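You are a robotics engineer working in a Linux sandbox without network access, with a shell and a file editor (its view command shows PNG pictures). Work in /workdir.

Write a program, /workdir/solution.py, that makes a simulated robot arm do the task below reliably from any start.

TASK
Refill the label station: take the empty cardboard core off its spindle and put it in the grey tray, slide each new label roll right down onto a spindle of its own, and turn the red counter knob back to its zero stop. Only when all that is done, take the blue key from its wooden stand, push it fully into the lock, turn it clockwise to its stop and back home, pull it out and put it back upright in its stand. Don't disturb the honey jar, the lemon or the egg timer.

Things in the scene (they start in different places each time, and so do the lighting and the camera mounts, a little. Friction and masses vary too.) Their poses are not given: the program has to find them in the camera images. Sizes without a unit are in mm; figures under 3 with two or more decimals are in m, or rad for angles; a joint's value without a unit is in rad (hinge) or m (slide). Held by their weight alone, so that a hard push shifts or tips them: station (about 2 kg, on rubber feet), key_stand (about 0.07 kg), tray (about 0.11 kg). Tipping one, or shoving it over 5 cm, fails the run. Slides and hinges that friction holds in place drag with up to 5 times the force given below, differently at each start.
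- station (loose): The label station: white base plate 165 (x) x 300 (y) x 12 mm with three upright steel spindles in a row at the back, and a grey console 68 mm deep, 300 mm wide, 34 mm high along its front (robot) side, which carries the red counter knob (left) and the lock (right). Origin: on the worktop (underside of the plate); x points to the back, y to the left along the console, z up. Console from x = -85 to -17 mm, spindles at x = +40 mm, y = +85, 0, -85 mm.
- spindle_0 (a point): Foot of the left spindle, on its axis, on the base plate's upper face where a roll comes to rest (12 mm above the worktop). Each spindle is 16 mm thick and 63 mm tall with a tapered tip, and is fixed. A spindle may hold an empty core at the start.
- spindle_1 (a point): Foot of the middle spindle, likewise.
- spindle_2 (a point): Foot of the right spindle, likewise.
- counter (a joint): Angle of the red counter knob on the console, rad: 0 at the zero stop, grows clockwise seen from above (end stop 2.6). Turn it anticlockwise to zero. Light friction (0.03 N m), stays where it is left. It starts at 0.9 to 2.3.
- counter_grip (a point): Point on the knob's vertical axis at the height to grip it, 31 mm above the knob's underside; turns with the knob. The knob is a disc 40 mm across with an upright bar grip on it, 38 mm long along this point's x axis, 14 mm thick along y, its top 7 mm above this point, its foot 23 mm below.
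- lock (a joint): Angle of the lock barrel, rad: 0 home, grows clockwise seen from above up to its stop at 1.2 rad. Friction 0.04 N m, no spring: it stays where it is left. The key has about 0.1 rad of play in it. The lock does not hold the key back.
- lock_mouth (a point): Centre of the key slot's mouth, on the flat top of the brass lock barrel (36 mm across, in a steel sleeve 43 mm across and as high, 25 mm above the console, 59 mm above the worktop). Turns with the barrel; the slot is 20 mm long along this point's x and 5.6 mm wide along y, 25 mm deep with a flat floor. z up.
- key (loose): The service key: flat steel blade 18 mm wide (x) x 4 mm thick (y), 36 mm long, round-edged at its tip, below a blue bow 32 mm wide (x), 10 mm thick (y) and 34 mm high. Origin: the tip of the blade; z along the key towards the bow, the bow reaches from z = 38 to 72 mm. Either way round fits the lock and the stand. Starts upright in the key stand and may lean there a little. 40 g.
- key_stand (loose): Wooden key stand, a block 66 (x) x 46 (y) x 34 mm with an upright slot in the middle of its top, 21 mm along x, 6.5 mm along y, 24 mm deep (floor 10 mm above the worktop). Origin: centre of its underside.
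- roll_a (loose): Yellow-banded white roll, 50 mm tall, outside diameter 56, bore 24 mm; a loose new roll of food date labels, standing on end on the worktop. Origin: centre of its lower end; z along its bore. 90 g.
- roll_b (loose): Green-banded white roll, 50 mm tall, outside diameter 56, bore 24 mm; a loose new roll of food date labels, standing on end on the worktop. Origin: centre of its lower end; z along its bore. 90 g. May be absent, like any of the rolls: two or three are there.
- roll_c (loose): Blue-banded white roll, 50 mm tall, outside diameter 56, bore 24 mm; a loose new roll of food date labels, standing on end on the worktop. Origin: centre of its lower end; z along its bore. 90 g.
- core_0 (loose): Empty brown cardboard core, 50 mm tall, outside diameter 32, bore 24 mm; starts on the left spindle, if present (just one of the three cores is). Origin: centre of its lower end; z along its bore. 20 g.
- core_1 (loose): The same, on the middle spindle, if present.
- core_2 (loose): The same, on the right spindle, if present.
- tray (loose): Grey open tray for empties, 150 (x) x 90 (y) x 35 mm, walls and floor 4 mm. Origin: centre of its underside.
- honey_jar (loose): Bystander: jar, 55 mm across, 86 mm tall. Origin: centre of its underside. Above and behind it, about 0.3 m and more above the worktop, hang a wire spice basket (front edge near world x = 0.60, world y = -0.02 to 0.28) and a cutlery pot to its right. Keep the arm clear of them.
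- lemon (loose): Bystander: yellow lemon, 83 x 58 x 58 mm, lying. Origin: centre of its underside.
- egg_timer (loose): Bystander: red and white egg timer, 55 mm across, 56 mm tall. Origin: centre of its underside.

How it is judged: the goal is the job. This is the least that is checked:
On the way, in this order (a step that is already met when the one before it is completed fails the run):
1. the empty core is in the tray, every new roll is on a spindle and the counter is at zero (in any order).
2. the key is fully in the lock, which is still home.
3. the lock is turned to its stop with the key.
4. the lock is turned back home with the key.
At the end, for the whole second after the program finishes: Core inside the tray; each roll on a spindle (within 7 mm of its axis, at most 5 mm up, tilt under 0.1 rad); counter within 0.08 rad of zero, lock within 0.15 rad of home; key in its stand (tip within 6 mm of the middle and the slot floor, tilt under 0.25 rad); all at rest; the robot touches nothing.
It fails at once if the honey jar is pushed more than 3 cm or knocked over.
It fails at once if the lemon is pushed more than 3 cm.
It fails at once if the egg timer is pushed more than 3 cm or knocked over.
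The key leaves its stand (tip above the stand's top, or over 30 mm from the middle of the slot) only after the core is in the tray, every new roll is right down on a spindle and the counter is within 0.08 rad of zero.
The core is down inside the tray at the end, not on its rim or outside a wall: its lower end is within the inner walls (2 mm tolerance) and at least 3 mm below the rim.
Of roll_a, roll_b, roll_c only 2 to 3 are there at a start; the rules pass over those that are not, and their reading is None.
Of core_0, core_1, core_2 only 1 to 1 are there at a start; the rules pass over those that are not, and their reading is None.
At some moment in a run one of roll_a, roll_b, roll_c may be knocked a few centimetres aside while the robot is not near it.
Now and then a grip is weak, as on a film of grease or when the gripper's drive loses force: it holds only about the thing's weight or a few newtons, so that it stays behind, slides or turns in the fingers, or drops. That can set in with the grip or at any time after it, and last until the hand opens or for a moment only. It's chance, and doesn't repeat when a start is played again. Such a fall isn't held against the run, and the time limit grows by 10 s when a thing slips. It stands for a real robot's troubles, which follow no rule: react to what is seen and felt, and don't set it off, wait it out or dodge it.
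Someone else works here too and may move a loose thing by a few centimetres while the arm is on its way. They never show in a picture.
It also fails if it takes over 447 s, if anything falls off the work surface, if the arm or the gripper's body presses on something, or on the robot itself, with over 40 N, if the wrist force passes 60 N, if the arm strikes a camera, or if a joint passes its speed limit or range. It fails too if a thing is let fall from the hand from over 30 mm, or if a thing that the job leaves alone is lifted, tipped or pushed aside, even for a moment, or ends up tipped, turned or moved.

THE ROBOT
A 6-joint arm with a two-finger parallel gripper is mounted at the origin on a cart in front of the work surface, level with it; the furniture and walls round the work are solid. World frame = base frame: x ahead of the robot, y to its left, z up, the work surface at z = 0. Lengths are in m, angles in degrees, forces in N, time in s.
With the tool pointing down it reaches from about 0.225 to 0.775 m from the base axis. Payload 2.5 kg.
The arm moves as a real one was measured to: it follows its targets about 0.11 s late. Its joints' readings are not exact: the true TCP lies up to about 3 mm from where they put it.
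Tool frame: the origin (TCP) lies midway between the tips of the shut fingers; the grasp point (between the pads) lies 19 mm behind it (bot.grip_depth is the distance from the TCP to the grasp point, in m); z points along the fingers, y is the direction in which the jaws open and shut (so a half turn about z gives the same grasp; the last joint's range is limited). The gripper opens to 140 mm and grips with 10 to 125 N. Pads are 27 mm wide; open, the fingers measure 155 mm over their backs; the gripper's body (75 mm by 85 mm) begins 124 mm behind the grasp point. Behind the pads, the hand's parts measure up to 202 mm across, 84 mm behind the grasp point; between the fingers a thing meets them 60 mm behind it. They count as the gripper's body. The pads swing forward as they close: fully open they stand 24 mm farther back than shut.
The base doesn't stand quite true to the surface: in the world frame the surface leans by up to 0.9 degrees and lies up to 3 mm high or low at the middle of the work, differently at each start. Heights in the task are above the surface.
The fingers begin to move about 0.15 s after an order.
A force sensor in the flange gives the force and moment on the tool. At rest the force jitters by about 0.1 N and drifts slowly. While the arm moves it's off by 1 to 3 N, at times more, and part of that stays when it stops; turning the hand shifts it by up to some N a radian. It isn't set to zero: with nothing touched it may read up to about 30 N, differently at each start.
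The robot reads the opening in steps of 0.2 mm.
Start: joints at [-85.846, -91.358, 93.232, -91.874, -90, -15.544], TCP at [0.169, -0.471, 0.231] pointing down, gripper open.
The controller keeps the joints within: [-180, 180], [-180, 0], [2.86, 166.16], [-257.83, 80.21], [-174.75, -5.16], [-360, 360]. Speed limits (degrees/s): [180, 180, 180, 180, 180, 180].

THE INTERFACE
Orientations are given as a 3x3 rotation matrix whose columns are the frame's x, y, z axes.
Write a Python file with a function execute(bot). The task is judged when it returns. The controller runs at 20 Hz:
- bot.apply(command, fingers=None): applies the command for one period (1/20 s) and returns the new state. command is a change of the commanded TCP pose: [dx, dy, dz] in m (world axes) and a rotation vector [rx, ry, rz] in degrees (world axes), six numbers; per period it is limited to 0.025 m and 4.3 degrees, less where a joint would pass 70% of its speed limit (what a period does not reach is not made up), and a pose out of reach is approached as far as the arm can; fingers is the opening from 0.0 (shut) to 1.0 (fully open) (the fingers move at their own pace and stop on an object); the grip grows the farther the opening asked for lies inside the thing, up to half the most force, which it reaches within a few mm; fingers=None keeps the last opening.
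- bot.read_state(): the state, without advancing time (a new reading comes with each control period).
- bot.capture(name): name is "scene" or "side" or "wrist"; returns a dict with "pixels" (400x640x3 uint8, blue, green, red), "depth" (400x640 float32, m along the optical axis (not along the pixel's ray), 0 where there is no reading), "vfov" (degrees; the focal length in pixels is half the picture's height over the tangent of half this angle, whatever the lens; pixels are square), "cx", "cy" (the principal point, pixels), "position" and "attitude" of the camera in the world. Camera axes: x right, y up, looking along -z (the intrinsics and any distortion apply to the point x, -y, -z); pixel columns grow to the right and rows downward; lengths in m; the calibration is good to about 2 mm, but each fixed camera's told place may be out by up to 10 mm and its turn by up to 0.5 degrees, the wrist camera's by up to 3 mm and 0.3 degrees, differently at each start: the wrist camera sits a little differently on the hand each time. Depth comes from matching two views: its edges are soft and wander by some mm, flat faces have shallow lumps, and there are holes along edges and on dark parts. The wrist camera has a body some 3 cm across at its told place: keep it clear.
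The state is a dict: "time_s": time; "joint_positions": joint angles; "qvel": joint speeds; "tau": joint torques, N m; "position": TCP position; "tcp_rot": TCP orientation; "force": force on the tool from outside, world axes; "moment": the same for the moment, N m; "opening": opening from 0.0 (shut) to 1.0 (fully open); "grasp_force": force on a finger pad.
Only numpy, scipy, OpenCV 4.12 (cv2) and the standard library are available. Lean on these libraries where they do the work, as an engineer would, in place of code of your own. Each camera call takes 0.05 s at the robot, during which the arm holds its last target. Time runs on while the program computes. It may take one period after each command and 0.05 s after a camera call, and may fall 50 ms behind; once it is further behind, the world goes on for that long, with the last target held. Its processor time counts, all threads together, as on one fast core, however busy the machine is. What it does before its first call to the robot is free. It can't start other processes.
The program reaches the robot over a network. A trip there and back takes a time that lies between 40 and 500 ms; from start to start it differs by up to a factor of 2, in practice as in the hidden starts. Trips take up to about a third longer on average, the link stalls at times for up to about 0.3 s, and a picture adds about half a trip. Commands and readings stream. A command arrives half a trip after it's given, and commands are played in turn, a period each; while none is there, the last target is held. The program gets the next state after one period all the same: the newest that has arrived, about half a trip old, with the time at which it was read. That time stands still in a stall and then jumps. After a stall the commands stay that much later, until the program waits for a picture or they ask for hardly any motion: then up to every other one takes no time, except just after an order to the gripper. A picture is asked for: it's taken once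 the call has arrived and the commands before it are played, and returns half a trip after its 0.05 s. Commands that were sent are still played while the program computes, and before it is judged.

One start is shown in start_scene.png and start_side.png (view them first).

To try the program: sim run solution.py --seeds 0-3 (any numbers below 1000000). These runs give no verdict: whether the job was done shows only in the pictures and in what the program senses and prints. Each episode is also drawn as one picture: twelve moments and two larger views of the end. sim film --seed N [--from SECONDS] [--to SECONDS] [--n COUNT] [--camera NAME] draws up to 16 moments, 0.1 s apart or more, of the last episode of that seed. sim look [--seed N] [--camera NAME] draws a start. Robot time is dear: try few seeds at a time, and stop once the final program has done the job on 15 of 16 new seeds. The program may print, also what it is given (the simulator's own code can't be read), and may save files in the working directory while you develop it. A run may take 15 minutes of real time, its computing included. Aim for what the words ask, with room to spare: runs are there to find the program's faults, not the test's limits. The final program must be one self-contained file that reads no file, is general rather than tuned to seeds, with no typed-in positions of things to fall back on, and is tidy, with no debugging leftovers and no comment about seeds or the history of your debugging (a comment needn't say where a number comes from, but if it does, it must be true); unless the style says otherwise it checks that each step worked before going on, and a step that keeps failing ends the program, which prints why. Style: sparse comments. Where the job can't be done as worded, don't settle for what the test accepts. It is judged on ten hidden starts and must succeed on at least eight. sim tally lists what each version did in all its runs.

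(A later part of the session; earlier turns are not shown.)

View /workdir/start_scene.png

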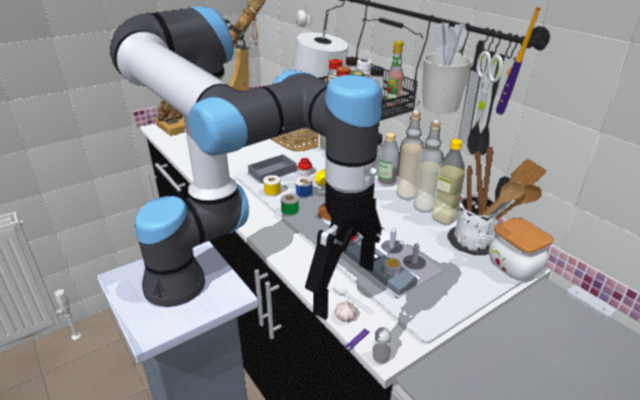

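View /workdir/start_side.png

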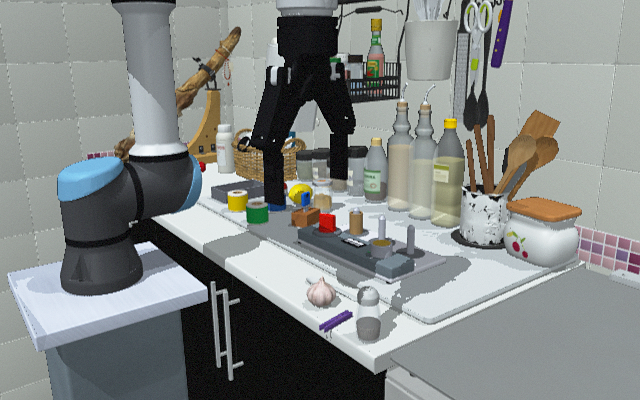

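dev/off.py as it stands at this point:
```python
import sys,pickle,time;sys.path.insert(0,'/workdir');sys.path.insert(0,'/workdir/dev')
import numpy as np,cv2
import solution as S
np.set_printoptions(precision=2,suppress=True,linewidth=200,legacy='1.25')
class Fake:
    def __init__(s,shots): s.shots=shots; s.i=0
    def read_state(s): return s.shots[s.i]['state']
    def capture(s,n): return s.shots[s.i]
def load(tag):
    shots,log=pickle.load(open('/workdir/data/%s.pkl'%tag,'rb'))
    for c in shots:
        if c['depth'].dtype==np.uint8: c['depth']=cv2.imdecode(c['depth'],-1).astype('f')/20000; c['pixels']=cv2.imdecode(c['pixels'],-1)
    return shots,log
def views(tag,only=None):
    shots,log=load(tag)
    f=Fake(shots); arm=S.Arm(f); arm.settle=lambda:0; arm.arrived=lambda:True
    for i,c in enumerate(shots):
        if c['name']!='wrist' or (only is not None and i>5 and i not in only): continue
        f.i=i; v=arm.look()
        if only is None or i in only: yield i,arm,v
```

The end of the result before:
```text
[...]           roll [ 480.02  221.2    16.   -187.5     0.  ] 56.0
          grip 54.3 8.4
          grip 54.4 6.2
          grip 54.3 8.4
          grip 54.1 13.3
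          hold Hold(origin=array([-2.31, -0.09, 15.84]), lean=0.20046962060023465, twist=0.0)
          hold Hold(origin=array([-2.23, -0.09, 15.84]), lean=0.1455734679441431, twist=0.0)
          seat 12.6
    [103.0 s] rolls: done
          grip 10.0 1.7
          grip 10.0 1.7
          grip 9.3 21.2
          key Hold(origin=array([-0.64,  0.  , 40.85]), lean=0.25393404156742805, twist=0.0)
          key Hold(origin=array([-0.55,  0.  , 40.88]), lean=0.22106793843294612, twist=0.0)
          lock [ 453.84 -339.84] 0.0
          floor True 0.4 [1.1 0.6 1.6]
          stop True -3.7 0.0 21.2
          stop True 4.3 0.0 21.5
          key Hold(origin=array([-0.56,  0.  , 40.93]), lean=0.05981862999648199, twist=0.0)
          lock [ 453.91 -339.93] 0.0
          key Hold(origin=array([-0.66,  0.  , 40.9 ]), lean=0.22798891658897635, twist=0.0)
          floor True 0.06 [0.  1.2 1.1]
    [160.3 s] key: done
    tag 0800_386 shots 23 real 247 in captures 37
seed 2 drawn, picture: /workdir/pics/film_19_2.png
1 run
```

```bash
cd /workdir; cat > dev/t10.py <<'E'
from off import *
def show(L,t0,t1,k=1):
    cmd=np.cumsum([l[0] for l in L],0)*1000
    for (c,f,s),p in list(zip(L,cmd))[::k]:
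        if t0<s['time_s']<t1: print(round(s['time_s'],2),'cz %.1f'%(p[2]+L[0][2]['position'][2]*1000),s['position']*1000,'f %.1f o %.1f g %.1f'%(f*140,s['opening']*140,s['grasp_force']),s['force'])
A,L=load('0800_316'); show(L,101.5,105.8,3)
print()
A,L=load('0800_386'); 
T=[l[2]['time_s'] for l in L if l[2]['time_s']>104 and l[2]['grasp_force']>1][0]; show(L,T-.1,T+.8)
print()
A,L=load('0800_662'); F=np.array([l[2]['force'] for l in L]); i=np.argmax(abs(F[:,2]-F[0,2])); t=L[i][2]['time_s']; show(L,t-1.2,t+.8,2)
E
python3 dev/t10.py
```

View /workdir/pics/film_22_7.png

```text
101.6 cz 17.3 [432.67 266.34  27.97] f 74.0 o 74.0 g 0.0 [-0.75 12.25  8.  ]
101.75 cz 17.3 [432.68 266.34  22.23] f 74.0 o 74.0 g 0.0 [-1.17 12.58  8.5 ]
101.9 cz 17.3 [432.55 266.29  17.77] f 74.0 o 74.0 g 0.0 [-1.09 11.82  7.84]
102.04 cz 17.3 [432.63 266.33  17.28] f 59.0 o 74.0 g 0.0 [-1.01 12.12  7.56]
102.18 cz 17.3 [432.66 266.33  17.26] f 56.0 o 74.0 g 0.0 [-1.33 12.06  7.58]
102.36 cz 17.3 [432.66 266.33  17.27] f 54.0 o 74.0 g 0.0 [-0.99 11.76  7.5 ]
102.51 cz 17.3 [432.66 266.33  17.26] f 54.0 o 74.0 g 0.0 [-1.22 11.91  7.7 ]
102.65 cz 17.3 [432.66 266.34  17.26] f 54.0 o 57.3 g 0.0 [-1.1  11.82  7.81]
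102.8 cz 17.3 [432.76 266.4   17.49] f 54.0 o 54.9 g 25.5 [-3.74 11.28 14.27]
102.95 cz 17.3 [432.76 266.4   17.51] f 54.0 o 54.9 g 26.2 [-3.28 11.54 13.09]
103.09 cz 17.3 [432.76 266.4   17.52] f 54.0 o 54.9 g 26.2 [-3.29 11.32 13.59]
103.24 cz 17.3 [432.75 266.4   17.52] f 54.0 o 54.9 g 26.2 [-2.97 11.18 13.17]
103.41 cz 19.1 [432.77 266.4   17.53] f 54.0 o 54.9 g 26.2 [-3.29 11.79 13.46]
103.54 cz 27.9 [432.76 266.4   17.51] f 54.0 o 54.9 g 26.2 [-3.08 11.62 13.25]
103.7 cz 41.9 [432.76 266.41  17.52] f 54.0 o 54.9 g 26.2 [-3.39 11.74 13.63]
103.85 cz 58.8 [432.54 266.3   18.48] f 54.0 o 54.9 g 26.1 [-1.11 12.75  6.19]
103.97 cz 76.5 [432.47 266.27  23.35] f 54.0 o 54.9 g 26.1 [-1.51 12.15  6.52]
104.11 cz 92.7 [432.55 266.28  33.41] f 54.0 o 54.9 g 26.1 [-0.85 12.33  6.79]
104.3 cz 105.2 [432.68 266.32  53.41] f 54.0 o 54.9 g 26.1 [-1.42 12.1   6.77]
104.44 cz 111.8 [432.76 266.33  69.98] f 54.0 o 54.9 g 26.1 [-1.1  11.65  6.81]
104.61 cz 112.3 [432.84 266.34  88.56] f 54.0 o 54.9 g 26.1 [-1.04 12.3   7.03]
104.73 cz 112.3 [432.88 266.35 100.12] f 54.0 o 54.9 g 26.1 [-0.99 12.11  6.72]
104.9 cz 112.3 [432.91 266.36 109.92] f 54.0 o 54.9 g 26.1 [-1.34 11.68  7.62]
105.03 cz 112.3 [432.87 266.34 112.04] f 54.0 o 54.1 g 4.0 [-1.31 12.16  7.43]

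110.64 cz 50.6 [484.1   41.05  50.57] f 8.5 o 11.1 g 0.0 [ -5.23  -3.01 -13.67]
110.67 cz 50.6 [484.1   41.05  50.57] f 8.5 o 10.8 g 0.0 [ -5.33  -2.94 -13.5 ]
110.72 cz 50.6 [484.11  41.06  50.58] f 8.5 o 9.8 g 5.8 [ -5.32  -2.99 -13.25]
110.81 cz 50.6 [484.14  41.06  50.62] f 8.5 o 9.3 g 21.2 [ -5.31  -2.7  -13.29]
110.86 cz 50.6 [484.13  41.05  50.61] f 8.5 o 9.3 g 21.2 [ -5.35  -2.88 -13.18]
110.91 cz 50.6 [484.13  41.06  50.62] f 8.5 o 9.3 g 21.2 [ -5.18  -2.76 -12.92]
110.95 cz 50.6 [484.14  41.06  50.61] f 8.5 o 9.3 g 21.2 [ -5.2   -2.98 -13.03]
111.0 cz 50.6 [484.15  41.06  50.62] f 8.5 o 9.3 g 21.2 [ -5.11  -2.91 -12.96]
111.02 cz 50.6 [484.14  41.05  50.62] f 8.5 o 9.3 g 21.2 [ -5.07  -3.15 -13.03]
111.06 cz 50.6 [484.12  41.05  50.6 ] f 8.5 o 9.8 g 5.8 [ -5.34  -3.06 -13.84]
111.13 cz 50.6 [484.11  41.06  50.57] f 8.5 o 10.0 g 1.9 [ -4.97  -3.07 -13.77]
111.18 cz 50.6 [484.11  41.05  50.58] f 8.5 o 10.0 g 1.7 [ -5.11  -2.79 -13.6 ]
111.26 cz 50.6 [484.11  41.06  50.58] f 8.5 o 10.0 g 1.7 [ -4.85  -3.18 -13.64]
111.31 cz 50.6 [484.11  41.06  50.57] f 7.1 o 10.0 g 1.7 [ -4.62  -2.99 -13.48]
111.36 cz 50.6 [484.12  41.06  50.58] f 7.1 o 10.0 g 1.7 [ -5.12  -3.06 -13.66]
111.39 cz 50.6 [484.11  41.06  50.58] f 7.1 o 10.0 g 1.7 [ -4.79  -3.29 -13.78]
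111.44 cz 50.6 [484.12  41.06  50.58] f 7.1 o 10.0 g 1.7 [ -5.01  -2.93 -13.59]
111.51 cz 50.6 [484.11  41.06  50.57] f 7.1 o 10.0 g 1.7 [ -4.88  -3.1  -13.93]

91.71 cz 27.1 [457.19 175.92  29.14] f 54.1 o 54.9 g 24.6 [ -3.33 -11.55  -0.07]
91.81 cz 26.5 [457.2  175.92  28.55] f 54.1 o 54.9 g 24.6 [ -3.68 -12.13   0.09]
91.91 cz 25.9 [457.2  175.92  27.96] f 54.1 o 54.9 g 24.6 [ -3.42 -11.79   0.39]
91.99 cz 25.3 [457.21 175.93  27.46] f 54.1 o 54.9 g 24.6 [ -3.42 -12.13  -0.17]
92.1 cz 24.7 [457.21 175.94  26.83] f 54.1 o 54.9 g 24.6 [ -3.76 -12.3   -0.24]
92.21 cz 24.1 [457.22 175.94  26.19] f 54.1 o 54.9 g 24.6 [ -4.43 -11.59  -0.29]
92.31 cz 23.5 [457.23 175.95  25.61] f 54.1 o 54.9 g 24.6 [ -3.81 -11.68   0.24]
92.4 cz 23.0 [457.22 175.96  25.06] f 54.1 o 54.9 g 24.6 [ -3.94 -11.59   0.01]
92.51 cz 22.4 [457.24 175.97  24.42] f 54.1 o 54.9 g 24.6 [ -3.51 -11.98   0.23]
92.61 cz 21.8 [457.32 176.04  24.05] f 54.1 o 54.9 g 25.4 [ -8.13 -11.16  10.66]
92.71 cz 24.1 [457.41 176.05  23.9 ] f 54.1 o 55.1 g 26.2 [-13.12 -11.61  22.32]
92.78 cz 24.1 [457.47 176.06  23.81] f 54.1 o 55.1 g 26.8 [-16.57 -11.73  30.17]
92.88 cz 24.1 [457.56 176.09  23.65] f 54.1 o 55.1 g 27.7 [-21.98 -11.8   42.12]
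92.98 cz 24.1 [457.35 176.06  24.04] f 54.1 o 54.9 g 25.2 [ -7.95 -12.39  10.06]
93.1 cz 24.1 [457.38 176.01  24.18] f 54.1 o 54.9 g 24.7 [ -4.01 -11.41   2.29]
93.17 cz 24.1 [457.41 176.01  24.2 ] f 64.9 o 54.9 g 24.7 [ -3.4  -11.45   2.12]
93.29 cz 24.1 [457.41 176.01  24.2 ] f 64.9 o 54.9 g 24.7 [ -3.67 -11.71   2.09]
93.4 cz 24.1 [457.42 176.    24.21] f 64.9 o 54.9 g 24.7 [ -3.18 -11.4    1.84]
93.51 cz 24.1 [457.4  176.    24.19] f 64.9 o 55.9 g 11.4 [ -3.57 -11.48   1.31]
93.58 cz 24.1 [457.32 175.98  24.14] f 64.9 o 64.9 g 0.0 [ -3.93 -11.78   1.52]
```

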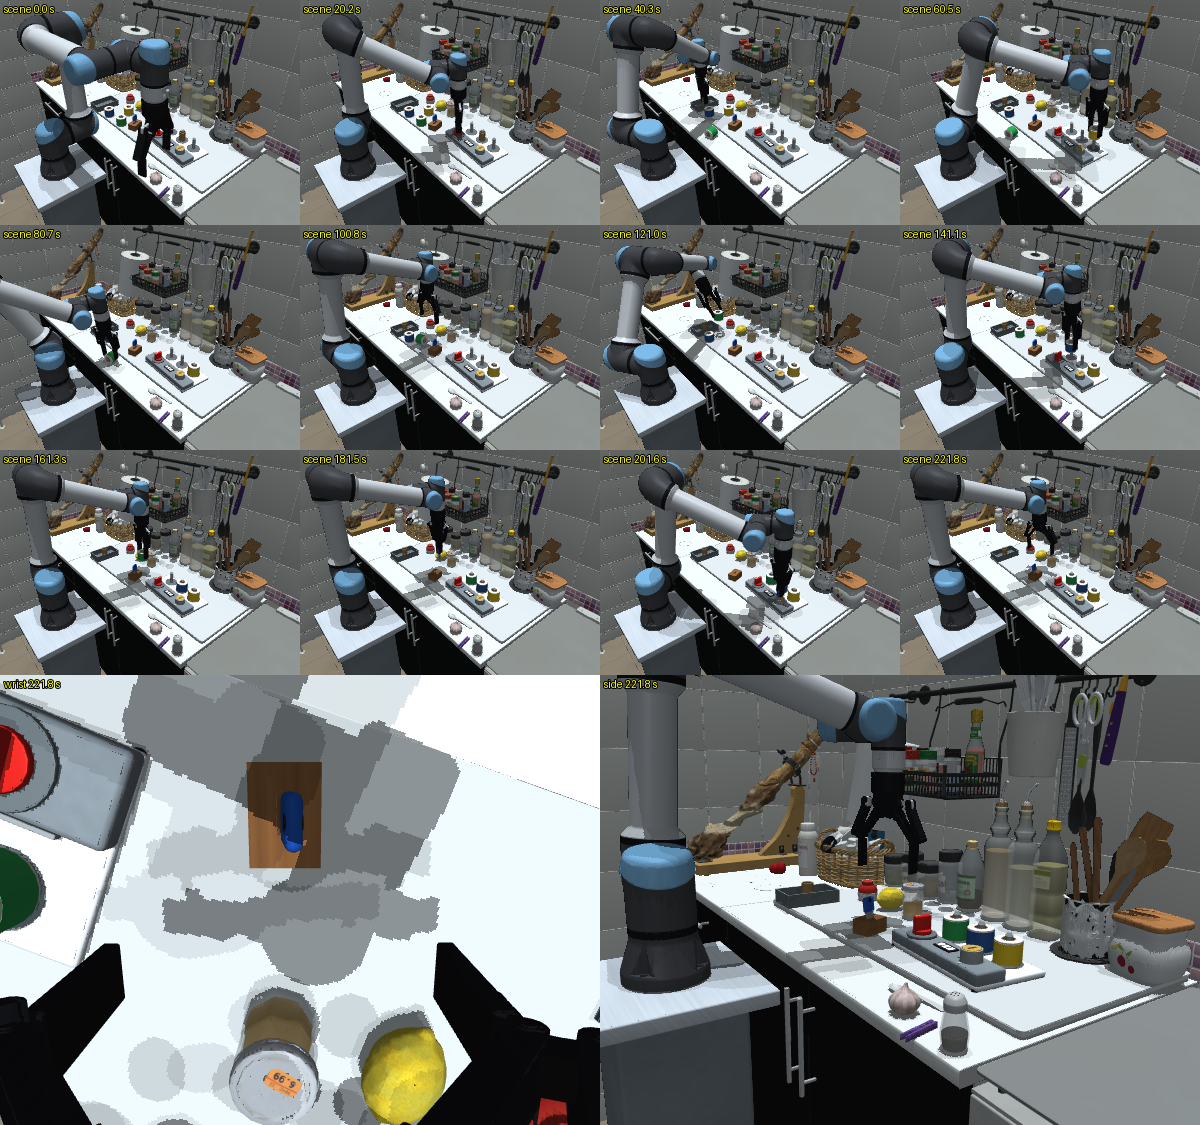

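```bash
cd /workdir; sed -n '/^class Arm/,$p' solution.py
```

```text
class Arm:
    """Motion, touch and sight, all in the levelled frame."""

    def __init__(self, bot):
        self.bot = bot
        self.state = bot.read_state()
        self.sent = (1000.0 * np.array(self.state["position"]), np.array(self.state["tcp_rot"]))
        self.table = (np.zeros(3), np.eye(3))
        self.pose = np.r_[self.sent[0], heading_of(self.sent[1][:, 0]), 0.0]
        self.fingers = FULL_OPENING
        self.wrenches = deque(maxlen=4)
        self.delays = []
        self.camera_errors = []
        self.white = np.ones(3)

    @property
    def time(self):
        return self.state["time_s"]

    @property
    def delay(self):
        """From a command to the reading that shows it done."""
        return np.median(self.delays[-7:]) if self.delays else 1.0

    @property
    def opening(self):
        return self.state["opening"] * FULL_OPENING

    @property
    def squeeze(self):
        return self.state["grasp_force"]

    @property
    def holding(self):
        return self.squeeze > 0.1

    def reached(self):
        """The pose as last read."""
        origin, axes = self.table
        tool = axes.T @ self.state["tcp_rot"]
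        yaw = self.pose[3] + wrap(heading_of(tool[:, 1]) + 90.0 - self.pose[3])
        return np.r_[(1000.0 * self.state["position"] - origin) @ axes, yaw, heading_of((-tool[2, 2], tool[2, 0]))]

    def at(self, z=None, yaw=None):
        """The present pose with another height or yaw."""
        return np.array([old if new is None else new for old, new in zip(self.pose, (None, None, z, yaw, None))])

    def step(self, pose):
        origin, axes = self.table
        position, rotation = origin + axes @ pose[:3], axes @ tool_axes(*pose[3:])
        turn = Rotation.from_matrix(rotation @ self.sent[1].T).as_rotvec(degrees=True)
        self.state = self.bot.apply(np.r_[(position - self.sent[0]) / 1000.0, turn], self.fingers / FULL_OPENING)
        self.sent, self.pose = (position, rotation), np.array(pose, float)
        self.wrenches.append(np.r_[self.state["force"], self.state["moment"]])

    def move(self, goal, speed=200.0, turn_speed=48.0, pivot=(0.0, 0.0, 0.0)):
        if np.abs(goal - self.pose).max() > 0.02:
            for pose in line(self.pose, goal, speed, turn_speed, pivot, eased=True):
                self.step(pose)

    def wait(self, seconds):
        end = self.time + seconds
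        while self.time < end:
            self.step(self.pose)

    def arrived(self):
        return np.abs(self.reached() - self.pose).max() < 0.15 and np.abs(self.state["qvel"]).max() < 0.5

    def settle(self):
        """Wait until the readings show the last command."""
        start = self.time
        while not self.arrived() and self.time < start + self.delay + 0.4:
            self.step(self.pose)
        if self.arrived() and self.time > start + 0.2:
            self.delays.append(self.time - start)

    def tare(self):
        self.settle()
        self.wait(0.1)
        return np.mean(self.wrenches, axis=0)

    def feel(self, poses, zero, force, torque=np.inf):
        """Follow poses until the load passes a limit, and go back to where it did. True if it did."""
        todo, end = deque(poses), np.inf
        poses = np.array([self.pose, *poses])
        while self.time < end and (todo or not self.arrived()):
            self.step(todo.popleft() if todo else self.pose)
            if not todo:
                end = min(end, self.time + self.delay + 0.4)
            load = (self.wrenches[-1] + self.wrenches[-2]) / 2 - zero
            if np.linalg.norm(load[:3]) > force or abs(load[5]) > torque:
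                for pose in line(self.pose, poses[np.argmin(np.linalg.norm(poses - self.reached(), axis=1))], 150.0):
                    self.step(pose)
                self.wait(self.delay)
                return True
        return False

    def set_fingers(self, opening):
        """Order an opening and wait until the fingers stand still."""
        self.fingers = float(np.clip(opening, 0.0, FULL_OPENING))
        start, last, since = self.time, self.opening, self.time
        while abs(self.opening - self.fingers) > 0.25 and self.time < start + 3.0:
            self.step(self.pose)
            if abs(self.opening - last) > 0.25:
                last, since = self.opening, self.time
            if self.time > since + 0.2 and (since > start or self.time > start + self.delay + 0.6):
                break

    def grip(self, width, force):
        """Close on a thing with little more than the force, so that it slides before the wrist is overloaded."""
        for _ in range(2):
            for self.fingers in np.linspace(width + 4.0, width - force / GRIP_STIFFNESS, 6):
                self.step(self.pose)
            for _ in range(2):
                self.wait(self.delay + 0.35)
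                print("      grip", round(self.opening, 1), round(self.squeeze, 1))
                if self.squeeze > 0.7 * force and abs(self.opening - width) < 3.0:
                    return
                found = f"{self.opening:.1f} mm, {self.squeeze:.1f} N"
                self.fingers -= max(force - self.squeeze, 0.0) / GRIP_STIFFNESS
            if self.squeeze < 0.1:
                width -= 1.5
            self.set_fingers(width + 6.0)
        raise Failed(f"the grip did not take ({found})")

    def look(self, level=True):
        """Take a wrist picture. Open fingertips in it fix the camera's place, and the board the frame."""
        self.settle()
        shot = self.bot.capture("wrist")
        self.state = self.bot.read_state()
        tcp, tool = 1000.0 * self.state["position"], self.state["tcp_rot"]
        if level and not self.arrived() and np.abs(self.state["qvel"]).max() < 0.5:
            self.sent = (tcp, tool)     # the controller cut a move short
        view = View(shot, (1000.0 * shot["position"] - tcp) @ tool, tool.T @ shot["attitude"])
        if self.opening > FULL_OPENING - 0.3 and len(self.camera_errors) < 5:
            error = fingertip_error(view)
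            if error is not None:
                self.camera_errors.append(error)
        if self.camera_errors:
            error = np.median(self.camera_errors, axis=0)
            view.xyz, view.eye = view.xyz - error, view.eye - error
        view.reframe((self.table[0] - tcp) @ tool, tool.T @ self.table[1])
        if level:
            self.level(view)
        view.bgr /= self.white.astype(np.float32)
        return view

    def level(self, view):
        board = view.flat & view.layer(-10, 10) & (view.xyz[..., 0] > 400)
        plane = fit_plane(view.xyz[board][::7], (5, 3, 1.5, 1.5))
        if plane is None:
            return
        origin = np.array([0, 0, plane[2]])
        axes = Rotation.align_vectors([[-plane[0], -plane[1], 1]], [[0, 0, 1]])[0].as_matrix()
        view.reframe(origin, axes)
        self.pose[:3] = (self.pose[:3] - origin) @ axes
        self.table = (self.table[0] + self.table[1] @ origin, self.table[1] @ axes)
        colours = view.bgr[board][::7] + 1
        self.white = np.median(colours / colours.mean(1, keepdims=True), axis=0)


class Job:
    def __init__(self, bot):
        self.arm = Arm(bot)
        self.station = self.tray = self.stand = None
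        self.loads = []         # what each spindle carried when last seen
        self.rolls = []         # where rolls stood when last seen
        self.roll_count = 0
        self.roll_area = None   # the middle of where the rolls stood at first
        self.ground = None      # the points there, when last seen with an empty hand
        self.hold = None        # of the key, while it is gripped
        self.key_slot = None    # the slot that the gripped key stands in
        self.lock_worked = False

    def say(self, text):
        print(f"[{self.arm.time:5.1f} s] {text}")

    def repeat(self, name, step, tries=TRIES):
        """Run a step until it reports its goal met. The number of times it failed."""
        failures = 0
        for _ in range(3 * tries):
            try:
                if step():
                    self.say(f"{name}: done")
                    return failures
            except Failed as why:
                self.say(f"{name}: {why}")
                failures += 1
                if failures == tries:
                    break
        raise Stopped(f"{name} keeps failing")

    # Moving and looking

    def travel(self, pose):
        """Up, across and down to a pose. A tilted hand changes its yaw upright, well short of the basket."""
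        arm = self.arm
        tilted = max(abs(arm.pose[4]), abs(pose[4])) > 15.0
        height = max(arm.pose[2], pose[2]) if arm.holding else min(arm.pose[2], pose[2])
        height = max(height, CLEAR_Z + 45.0 * tilted)
        if arm.pose[2] < height - 1:
            arm.move(arm.at(z=height))
        if tilted and abs(pose[3] - arm.pose[3]) > 20.0:
            for x, y, _, yaw, _ in (arm.pose, pose):
                arm.move(np.array([min(x, BASKET_X - 130.0), y, height, yaw, 0.0]), turn_speed=40.0)
        arm.move(np.r_[pose[:2], max(pose[2], height), pose[3:]], turn_speed=30.0 if tilted else 48.0)
        arm.move(pose)

    def pass_stand(self, yaw):
        """Carry a thing past the key, not over it."""
        x, y = self.stand.xy
        self.travel(np.array([min(x + 58.0, BASKET_X - 60.0), y, self.arm.pose[2], yaw, 0.0]))

    def look_at(self, xy, z=115.0, yaw=FRONT, ahead=35.0, carrying=False):
        """Look at a place that lies ahead of the fingers, on the camera's side."""
        arm = self.arm
        x, y = xy - ahead * unit(yaw)
        x = min(x, BASKET_X - 75.0 if y > BASKET_Y - 80.0 else WORK_X[1] - 90.0)
        if not carrying:
            arm.move(arm.at(z=max(arm.pose[2], CLEAR_Z)))
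            arm.fingers = FULL_OPENING
        self.travel(np.array([x, y, z, yaw, 0.0]))
        if not carrying:
            arm.set_fingers(FULL_OPENING)
        return arm.look()

    def overlook(self, xy):
        """Look at a stretch of the board from high up, and note what stands on it."""
        view = self.look_at(np.array(xy), OVERLOOK_Z, ahead=0.0)
        self.station = find_station(view) or self.station
        self.tray = find_tray(view) or self.tray
        self.stand = find_stand(view) or self.stand
        self.note_rolls(find_rolls(view))
        return view

    def note_rolls(self, found):
        loaded = self.loads.count("roll")
        self.roll_count = min(max(self.roll_count, loaded + len(found)), len(SPINDLES))
        unseen = [old for old in self.rolls if all(np.linalg.norm(old - new) > 50 for new in found)]
        self.rolls = found + (unseen if loaded + len(found) < self.roll_count or not self.loads else [])

    def see(self, name, find, xy, z, yaw, ahead, carrying):
        """Look for a thing where it was last seen, then from higher up."""
        for rise in (0.0, 60.0):
            view = self.look_at(xy, z + rise, yaw, ahead + rise / 3, carrying)
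            thing = find(view)
            if thing is not None:
                return view, thing
        raise Failed(f"the {name} is not to be seen")

    def see_station(self, xy, z, ahead, carrying=False):
        view, self.station = self.see("station", find_station, xy, z, self.station.yaw, ahead, carrying)
        print("      station", self.station.lock.round(2), round(self.station.heading, 2), round(self.station.counter, 1))
        return view

    def see_stand(self, z=115.0, carrying=False):
        view, self.stand = self.see("key stand", find_stand, self.stand.xy, z, yaw_along(self.stand.heading),
                                    48.0 if carrying else 60.0, carrying)
        return view

    def see_tray(self, z=115.0, carrying=False):
        view, self.tray = self.see("tray", find_tray, self.tray.xy, z, FRONT, 50.0, carrying)
        return view

    def inspect(self):
        view = self.see_station(self.station.middle, 140.0, 80.0)
        self.loads = [spindle_load(view, xy) for xy in self.station.spindles]
        print("      loads", self.loads)
        return view

    def survey(self):
        for xy in SURVEY:
            self.overlook(xy)
        print("      ", np.round(self.arm.camera_errors, 2).tolist(), round(self.arm.delay, 2), self.rolls)
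        for name, seen in (("station", self.station), ("tray", self.tray), ("key stand", self.stand),
                           ("rolls", self.rolls), ("fingertips", self.arm.camera_errors)):
            if not seen:
                raise Failed(f"can't see the {name}")
        self.roll_count = int(np.clip(len(self.rolls), 2, len(SPINDLES)))
        self.roll_area = np.mean(self.rolls, axis=0)
        return True

    # Gripping and letting go

    def take(self, pose, top_z, width, force, margin=10.0, speed=40.0):
        """Bring the open fingers round a thing whose top is at top_z, and grip it."""
        arm, opening = self.arm, width + 2 * margin
        arm.move(arm.at(z=max(arm.pose[2], CLEAR_Z)))
        arm.fingers = opening
        free = arm.wrenches[-1][2]
        level = max(top_z - pad_setback(opening) - 2.0, pose[2])
        self.travel(np.r_[pose[:2], level + 14.0, pose[3:]])
        arm.set_fingers(opening)
        arm.move(arm.at(z=level), speed=30.0)
        zero = arm.tare()
        try:
            if zero[2] > free + 8.0 or arm.feel(line(arm.pose, pose, speed), zero, force=7.0):
                raise Failed("the fingers met something on the way down")
            arm.grip(width, force)
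        except Failed:
            self.let_go(opening - arm.opening)
            raise

    def let_go(self, margin=10.0):
        arm = self.arm
        arm.set_fingers(arm.opening + margin)
        arm.move(arm.at(z=max(arm.pose[2] + 50.0, CLEAR_Z)))

    def lift(self, z, name):
        self.arm.move(self.arm.at(z=z), speed=80.0)
        if not self.arm.holding:
            raise Failed(f"the {name} stayed behind")

    def lower(self, hold, xy, z, yaw, slow=5.0, force=5.0):
        """Lower a held thing from where it hovers until it touches down at about z. Its height then."""
        arm = self.arm
        near = carry_pose(hold, xy, z + slow, yaw)
        arm.feel(line(arm.pose, near, 35.0) + line(near, carry_pose(hold, xy, z - 1.0, yaw), 6.0), arm.tare(), force)
        return arm.pose[2] - near[2] + z + slow

    def roomiest(self, poses, cloud, opening, effort):
        """Of several grasps, one with room for the hand and little effort."""
        cloud = cloud[np.linalg.norm(cloud[:, :2] - poses[0][:2], axis=1) < 200]
        cloud = cloud[cloud[:, 2] > min(pose[2] for pose in poses) - 22]
        gaps = np.array([hand_clearance(cloud, pose, opening) for pose in poses])
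        best = np.argmax(np.minimum(gaps, 10.0) - [effort(pose) for pose in poses])
        return poses[best], gaps[best]

    def turn_to_stop(self, pose_at, start, stop, end, pivot=(0.0, 0.0, 0.0)):
        """Turn briskly to the angle `start`, then feel for a stop between `stop` and `end`."""
        arm, opening, sense = self.arm, self.arm.opening, np.sign(end - start)
< truncated lines 332-463 >
...es(yaw, pitch)[:, 0]
            return np.r_[key.centre - 4.0 * key.normal + corner, in_range(yaw), pitch]

        def lean(pose):
            return lean_of(-key.axis @ tool_axes(*pose[3:]))

        poses = [grasp(heading, pitch) for pitch in (-15, 0, 15, 30, 45)] + [grasp(heading + 180, p) for p in (-15, 0, 15)]
        pose, gap = self.roomiest(poses, cloud, BOW_WIDTH + 12.0, lambda p: 0.03 * abs(p[4]) + 6 * (abs(lean(p)) > MAX_LEAN))
        print("      grasp", pose, gap, lean(pose))
        if gap < 1.0 or abs(np.cross(key.normal, key.axis)[2]) > 0.4:
            raise Failed("the key lies where the fingers can't get at it")
        place = self.free_place(KEY_LENGTH / 2)
        self.take(pose, pose[2] + 12.0, BOW_WIDTH, 22.0, 6.0, 3.0)
        if abs(lean(pose)) > MAX_LEAN:
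            hold = lying_hold((middle - pose[:3]) @ tool_axes(*pose[3:]), lean(pose), BOW_THICKNESS / 2)
            self.set_down("key", hold, place, [in_range(pose[3] + LAID_HEADING - heading)])
            return
        self.lift(CLEAR_Z + 50.0, "key")
        self.hold = Hold(np.array([0.0, 0.0, KEY_GRIP_Z]), lean(pose), 90.0)
        self.travel(np.r_[self.stand.xy, arm.pose[2], yaw_along(self.stand.heading + 90.0, lean(pose)), lean(pose)])

    # The core

    def clear_core(self):
        arm = self.arm
        view = self.inspect()
        if "core" in self.loads:
            xy = self.station.spindles[self.loads.index("core")]
            fit = view.fit_outline(is_brown, lambda p: circle(p, CORE_WIDTH / 2, PLATE_Z, PLATE_Z + TUBE_LENGTH), xy)
            self.take(np.r_[xy if fit is None else fit, PLATE_Z + TUBE_GRIP_Z, self.station.yaw, 0.0],
                      PLATE_Z + TUBE_LENGTH, CORE_WIDTH - 1.0, 13.0)
            self.lift(CLEAR_Z + 30.0, "core")
            self.pass_stand(FRONT)
            drop = TUBE_GRIP_Z
        elif core_in_tray(self.see_tray(), self.tray):
            return True
        else:
            tube, cloud = self.find_stray("core", self.tube_finder(is_cardboard, CORE_WIDTH))
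            self.take_tube(tube, cloud, CORE_WIDTH, upright=False)
            self.lift(max(arm.pose[2] + 40.0, CLEAR_Z + 25.0), "core")
            drop = CORE_WIDTH / 2 - 7.0
        self.see_tray(arm.pose[2], carrying=True)
        if not arm.holding:
            raise Failed("the core was dropped")
        hold, yaw = Hold(np.array([0.0, 0.0, drop]), 0.0), yaw_along(self.tray.heading)
        self.travel(carry_pose(hold, self.tray.xy, TRAY_Z + 5.0, yaw))
        self.lower(hold, self.tray.xy, TRAY_FLOOR_Z, yaw)
        self.let_go()
        view = self.see_tray()
        self.note_rolls(find_rolls(view))
        if not core_in_tray(view, self.tray):
            raise Failed("the core is not in the tray")
        self.loads = [None if load == "core" else load for load in self.loads]
        return True

    # The rolls

    def fetch_roll(self):
        """Lift a standing roll, and put it back if the grip is poor. Where it stood."""
        arm, xy = self.arm, min(self.rolls, key=lambda roll: roll[1])
        view = self.look_at(xy)
        found = find_rolls(view)
        self.rolls = [roll for roll in self.rolls if roll is not xy]
        self.note_rolls(found)
        if not found:
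            raise Failed("a roll is not where it was")
        cloud, grasps = view.solids(), []
        self.ground = cloud
        for roll in found:
            others = cloud[(np.linalg.norm(cloud[:, :2] - roll, axis=1) > ROLL_WIDTH / 2 + 4) & (cloud[:, 2] > 8)]
            poses = [np.r_[roll, TUBE_GRIP_Z, yaw, pitch] for yaw in FRONT + np.arange(-90.0, 91.0, 7.5)
                     for pitch in ((0.0, -7.0, -14.0) if roll[0] > BASKET_X - 60.0 else (0.0,))]
            pose, gap = self.roomiest(poses, others, ROLL_WIDTH + 18.0,
                                      lambda p: 0.03 * abs(p[3] - self.station.yaw) - 0.1 * p[4])
            grasps.append((min(gap, 5.0) - 0.02 * np.linalg.norm(roll - xy), gap, pose))
        _, gap, pose = max(grasps, key=lambda grasp: grasp[0])
        xy, yaw = pose[:2], pose[3]
        print("      roll", pose, round(gap, 1))
        if np.linalg.norm(xy - view.tcp[:2]) > 90:
            xy = min(find_rolls(self.look_at(xy)) or [xy], key=lambda roll: np.linalg.norm(roll - pose[:2]))
        self.take(np.r_[xy, pose[2:]], TUBE_LENGTH, ROLL_WIDTH - 1.0, 13.0, margin=np.clip(gap + 7.5, 4.0, 9.5))
        self.lift(CLEAR_Z + TUBE_GRIP_Z, "roll")
        hold = held_roll(arm.look())
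        print("      hold", hold)
        if not arm.holding:
            raise Failed("the roll stayed behind")
        if hold is None or hold.origin[2] > TUBE_GRIP_Z + 8.0 or arm.squeeze < WEAK_GRIP:
            hold = hold or Hold(np.array([0.0, 0.0, TUBE_LENGTH]), pose[4])
            arm.move(carry_pose(hold, xy, 20.0, yaw))
            self.lower(hold, xy, 0.0, yaw, slow=15.0)
            self.let_go(8.0)
            raise Failed("the grip on the roll gave way")
        self.rolls = [roll for roll in self.rolls if np.linalg.norm(roll - xy) > 30]
        return xy

    def seat_roll(self, index, source):
        arm = self.arm
        self.pass_stand(self.station.yaw)
        for _ in range(3):
            view = self.look_at(self.station.middle, arm.pose[2], self.station.yaw, 55.0, carrying=True)
            if not arm.holding:
                raise Failed("the roll was dropped")
            hold, station = held_roll(view), find_station(view)
            print("      hold", hold)
            if hold is None or station is None or abs(hold.lean) > 20.0:
                break
            self.station = station
            xy, yaw = station.spindles[index], yaw_along(station.heading, hold.lean)
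            self.travel(carry_pose(hold, xy, SPINDLE_Z + 5.0, yaw))
            height = self.lower(hold, xy, PLATE_Z + 0.5, yaw)
            print("      seat", round(height, 1))
            if height > PLATE_Z + 5.0 and arm.holding:
                view = arm.look(level=False)
                hold = held_roll(view) or hold
                height = (view.tcp + view.tool @ hold.origin)[2]
            if height < PLATE_Z + 15.0 or not arm.holding:
                self.let_go(8.0)
                return
            arm.move(arm.at(z=CLEAR_Z + max(hold.origin[2], TUBE_GRIP_Z)), speed=50.0)
        self.stand_roll(hold or Hold(np.array([0.0, 0.0, TUBE_GRIP_Z]), 0.0), source)
        raise Failed("the roll would not go on its spindle")

    def load_rolls(self):
        """Load one more roll, or make sure that none is left."""
        loaded = self.loads.count("roll")
        if loaded == len(SPINDLES):
            return True
        if loaded == self.roll_count:
            view = self.overlook(SEARCH[0])
            if loaded == self.roll_count:
                if not self.tube_finder(is_coloured, ROLL_WIDTH)(view, 0.88):
                    return True
                self.roll_count += 1
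        if loaded + len(self.rolls) < self.roll_count:
            self.recover_roll()
            return False
        if None not in self.loads:
            self.inspect()
            raise Failed("no spindle is free")
        source = self.fetch_roll()
        try:
            self.seat_roll(self.loads.index(None), source)
        finally:
            if not self.arm.holding:
                self.inspect()
        if self.loads.count("roll") <= loaded:
            raise Failed("the roll is not down on its spindle")
        return False

    # The key

    def lock_slot(self, angle=0.0):
        return Slot(self.station.lock, self.station.heading - angle, LOCK_Z, LOCK_FLOOR_Z)

    def locate_key(self):
        """The slot that the key stands in and its bow, if it does."""
        def in_stand():
            return find_bow(self.see_stand(), self.stand), self.stand

        def in_lock():
            view = self.look_at(self.station.lock, 140.0, self.station.yaw, 65.0)
            return find_bow(view, self.lock_slot()), self.lock_slot()

        near_lock = np.linalg.norm(self.arm.pose[:2] - self.station.lock) < 100
        for look in (in_lock, in_stand) if near_lock else (in_stand, in_lock):
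            bow, slot = look()
            if bow is not None:
                return slot, bow
        return None, None

    def grip_key(self, slot, bow):
        if slot.top_z == LOCK_Z:
            yaw = self.station.yaw + wrap(bow.heading - self.station.yaw + 35.0, 180.0) - 35.0
        else:
            yaw = yaw_along(slot.heading)
        xy = slot.xy + unit(yaw) * ((bow.xy - slot.xy) @ unit(yaw))
        self.take(np.r_[xy, slot.floor_z + KEY_GRIP_Z, yaw, 0.0], slot.floor_z + KEY_LENGTH, BOW_THICKNESS, 20.0, 12.0)
        self.hold, self.key_slot = Hold(np.array([0.0, 0.0, KEY_GRIP_Z]), 0.0), slot

    def release_key(self):
        self.hold = self.key_slot = None
        self.let_go(20.0)

    def pull_key(self):
        arm, slot = self.arm, self.key_slot
        arm.move(arm.at(z=arm.pose[2] + slot.top_z - slot.floor_z + 3.0), speed=35.0)
        arm.move(arm.at(z=CLEAR_Z + self.hold.origin[2]), speed=80.0)
        self.key_slot = None

    def insert_key(self, slot):
        """Push the key into a slot. True if it was felt to meet the floor."""
        arm, hold = self.arm, self.hold
        yaw = yaw_along(slot.heading - hold.twist, hold.lean)
        axes = tool_axes(yaw, hold.lean)
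        free_blade = -axes[2] @ hold.origin - PAD_HALF_WIDTH * abs(axes[2, 0])
        bottom = max(slot.floor_z - 1.5, slot.top_z + 3.0 - free_blade)
        for offset in ((0, 0), (1.3, 0), (-1.3, 0), (0, 1.2), (0, -1.2)):
            xy = slot.xy + turned(offset, yaw)
            hover = carry_pose(hold, xy, slot.top_z + 2.0, yaw)
            if np.linalg.norm(hover - arm.pose) > 10:
                self.travel(hover)
            arm.move(hover)
            zero = arm.tare()
            if not arm.feel(line(hover, carry_pose(hold, xy, slot.top_z - 2.5, yaw), 4.0), zero, force=7.0):
                break
            print("      miss", round(arm.pose[2] - hover[2] + 2.0, 2))
            arm.move(hover)
        else:
            arm.move(carry_pose(hold, slot.xy, CLEAR_Z, yaw))
            raise Failed("the key missed the slot")
        near = carry_pose(hold, xy, bottom + 4.5, yaw)
        hit = arm.feel(line(arm.pose, near, 15.0), zero, force=12.0)
        hit = hit or arm.feel(line(near, carry_pose(hold, xy, bottom, yaw), 3.5), arm.tare(), force=4.0)
        height = arm.pose[2] - hover[2] + slot.top_z + 2.0
        print("      floor", hit, round(height - slot.floor_z, 2), (np.mean(arm.wrenches, axis=0) - zero).round(1)[:3])
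        self.key_slot = slot._replace(xy=xy)
        return hit and abs(height - slot.floor_z) < 1.5

    def turn_lock(self):
        arm, home, hold = self.arm, self.station.yaw, self.hold
        tip = arm.pose[:3] + tool_axes(*arm.pose[3:]) @ hold.origin

        def pose_at(yaw):
            return carry_pose(hold, tip[:2], tip[2] + 0.4, yaw)

        for name, end, sense in (("its stop", home - LOCK_TRAVEL, -1), ("home", home, 1)):
            angles = end + sense * (KEY_PLAY + np.array([-2.0, -1.0, 9.0]))
            if not self.turn_to_stop(pose_at, *angles, pivot=hold.origin):
                self.release_key()
                raise Failed(f"the lock was not felt to reach {name}")
        arm.move(pose_at(home), pivot=hold.origin)
        self.lock_worked = True

    def aim_key(self, at_lock):
        """Look at the lock or the stand, and at the key in the fingers. The slot, and the lock's angle."""
        z, angle = CLEAR_Z + max(self.hold.origin[2], KEY_GRIP_Z), 0.0
        if at_lock:
            view = self.look_at(self.station.lock, z, self.station.yaw, 30.0, carrying=True)
        else:
            view = self.look_at(self.stand.xy, z, yaw_along(self.stand.heading), 48.0, carrying=True)
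        if not self.arm.holding:
            self.hold = None
            raise Failed("the key slipped out of the fingers")
        hold = held_key(view)
        print("      key", hold)
        if hold is None:
            raise Failed("the key is not to be seen in the fingers")
        self.hold = hold
        if not at_lock:
            self.stand = find_stand(view) or self.see_stand(z + 20.0, carrying=True) and self.stand
            return self.stand, angle
        self.station = find_station(view) or self.station
        if find_station(view) is None:
            view = self.see_station(self.station.lock, z + 20.0, 40.0, carrying=True)
        angle = lock_angle(view, self.station)
        print("      lock", self.station.lock, angle)
        return self.lock_slot(angle if angle > 4.0 else 0.0), angle

    def restand_key(self):
        """Put the key, held across its width above the stand, back in the stand."""
        view = self.arm.look()
        hold, stand = held_across(view), find_stand(view)
        print("      across", hold, stand)
        if not self.arm.holding:
            self.hold = None
            raise Failed("the key slipped out of the fingers")
        self.hold, self.stand = hold or self.hold, stand or self.stand
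        if hold is None:
            raise Failed("the key is not to be seen in the fingers")
        self.insert_key(self.stand)
        self.release_key()

    def work_key(self):
        """Take the key one stage on from wherever it is."""
        if self.hold is not None and self.hold.twist:
            self.restand_key()
        if self.hold is None:
            slot, bow = self.locate_key()
            if slot is None:
                self.recover_key()
                return False
            if self.lock_worked and slot.top_z == STAND_Z:
                return True
            self.grip_key(slot, bow)
        if self.key_slot is not None:
            at_lock = self.key_slot.top_z == LOCK_Z
            if at_lock and not self.lock_worked:
                self.turn_lock()
            self.pull_key()
            slot, angle = self.aim_key(at_lock)
            if angle > 7.0:
                self.lock_worked = False
            elif has_slipped(self.hold) or self.arm.squeeze < WEAK_GRIP:
                self.insert_key(slot)
                self.release_key()
                raise Failed("the grip on the key gave way")
        seated = self.insert_key(self.aim_key(not self.lock_worked)[0])
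        if self.lock_worked or not seated or has_slipped(self.hold):
            self.release_key()
        return False

    def run(self):
        self.repeat("survey", self.survey, 2)
        self.repeat("counter", self.zero_counter)
        self.repeat("core", self.clear_core)
        if self.repeat("rolls", self.load_rolls, 2 * TRIES):
            self.repeat("core", self.clear_core)
        if abs(self.station.counter) >= 3.5:
            self.repeat("counter", self.zero_counter)
        self.repeat("key", self.work_key, TRIES + 2)


def execute(bot):
    job = Job(bot)
    try:
        job.run()
    except Stopped as why:
        job.say(f"stopped: {why}")
```

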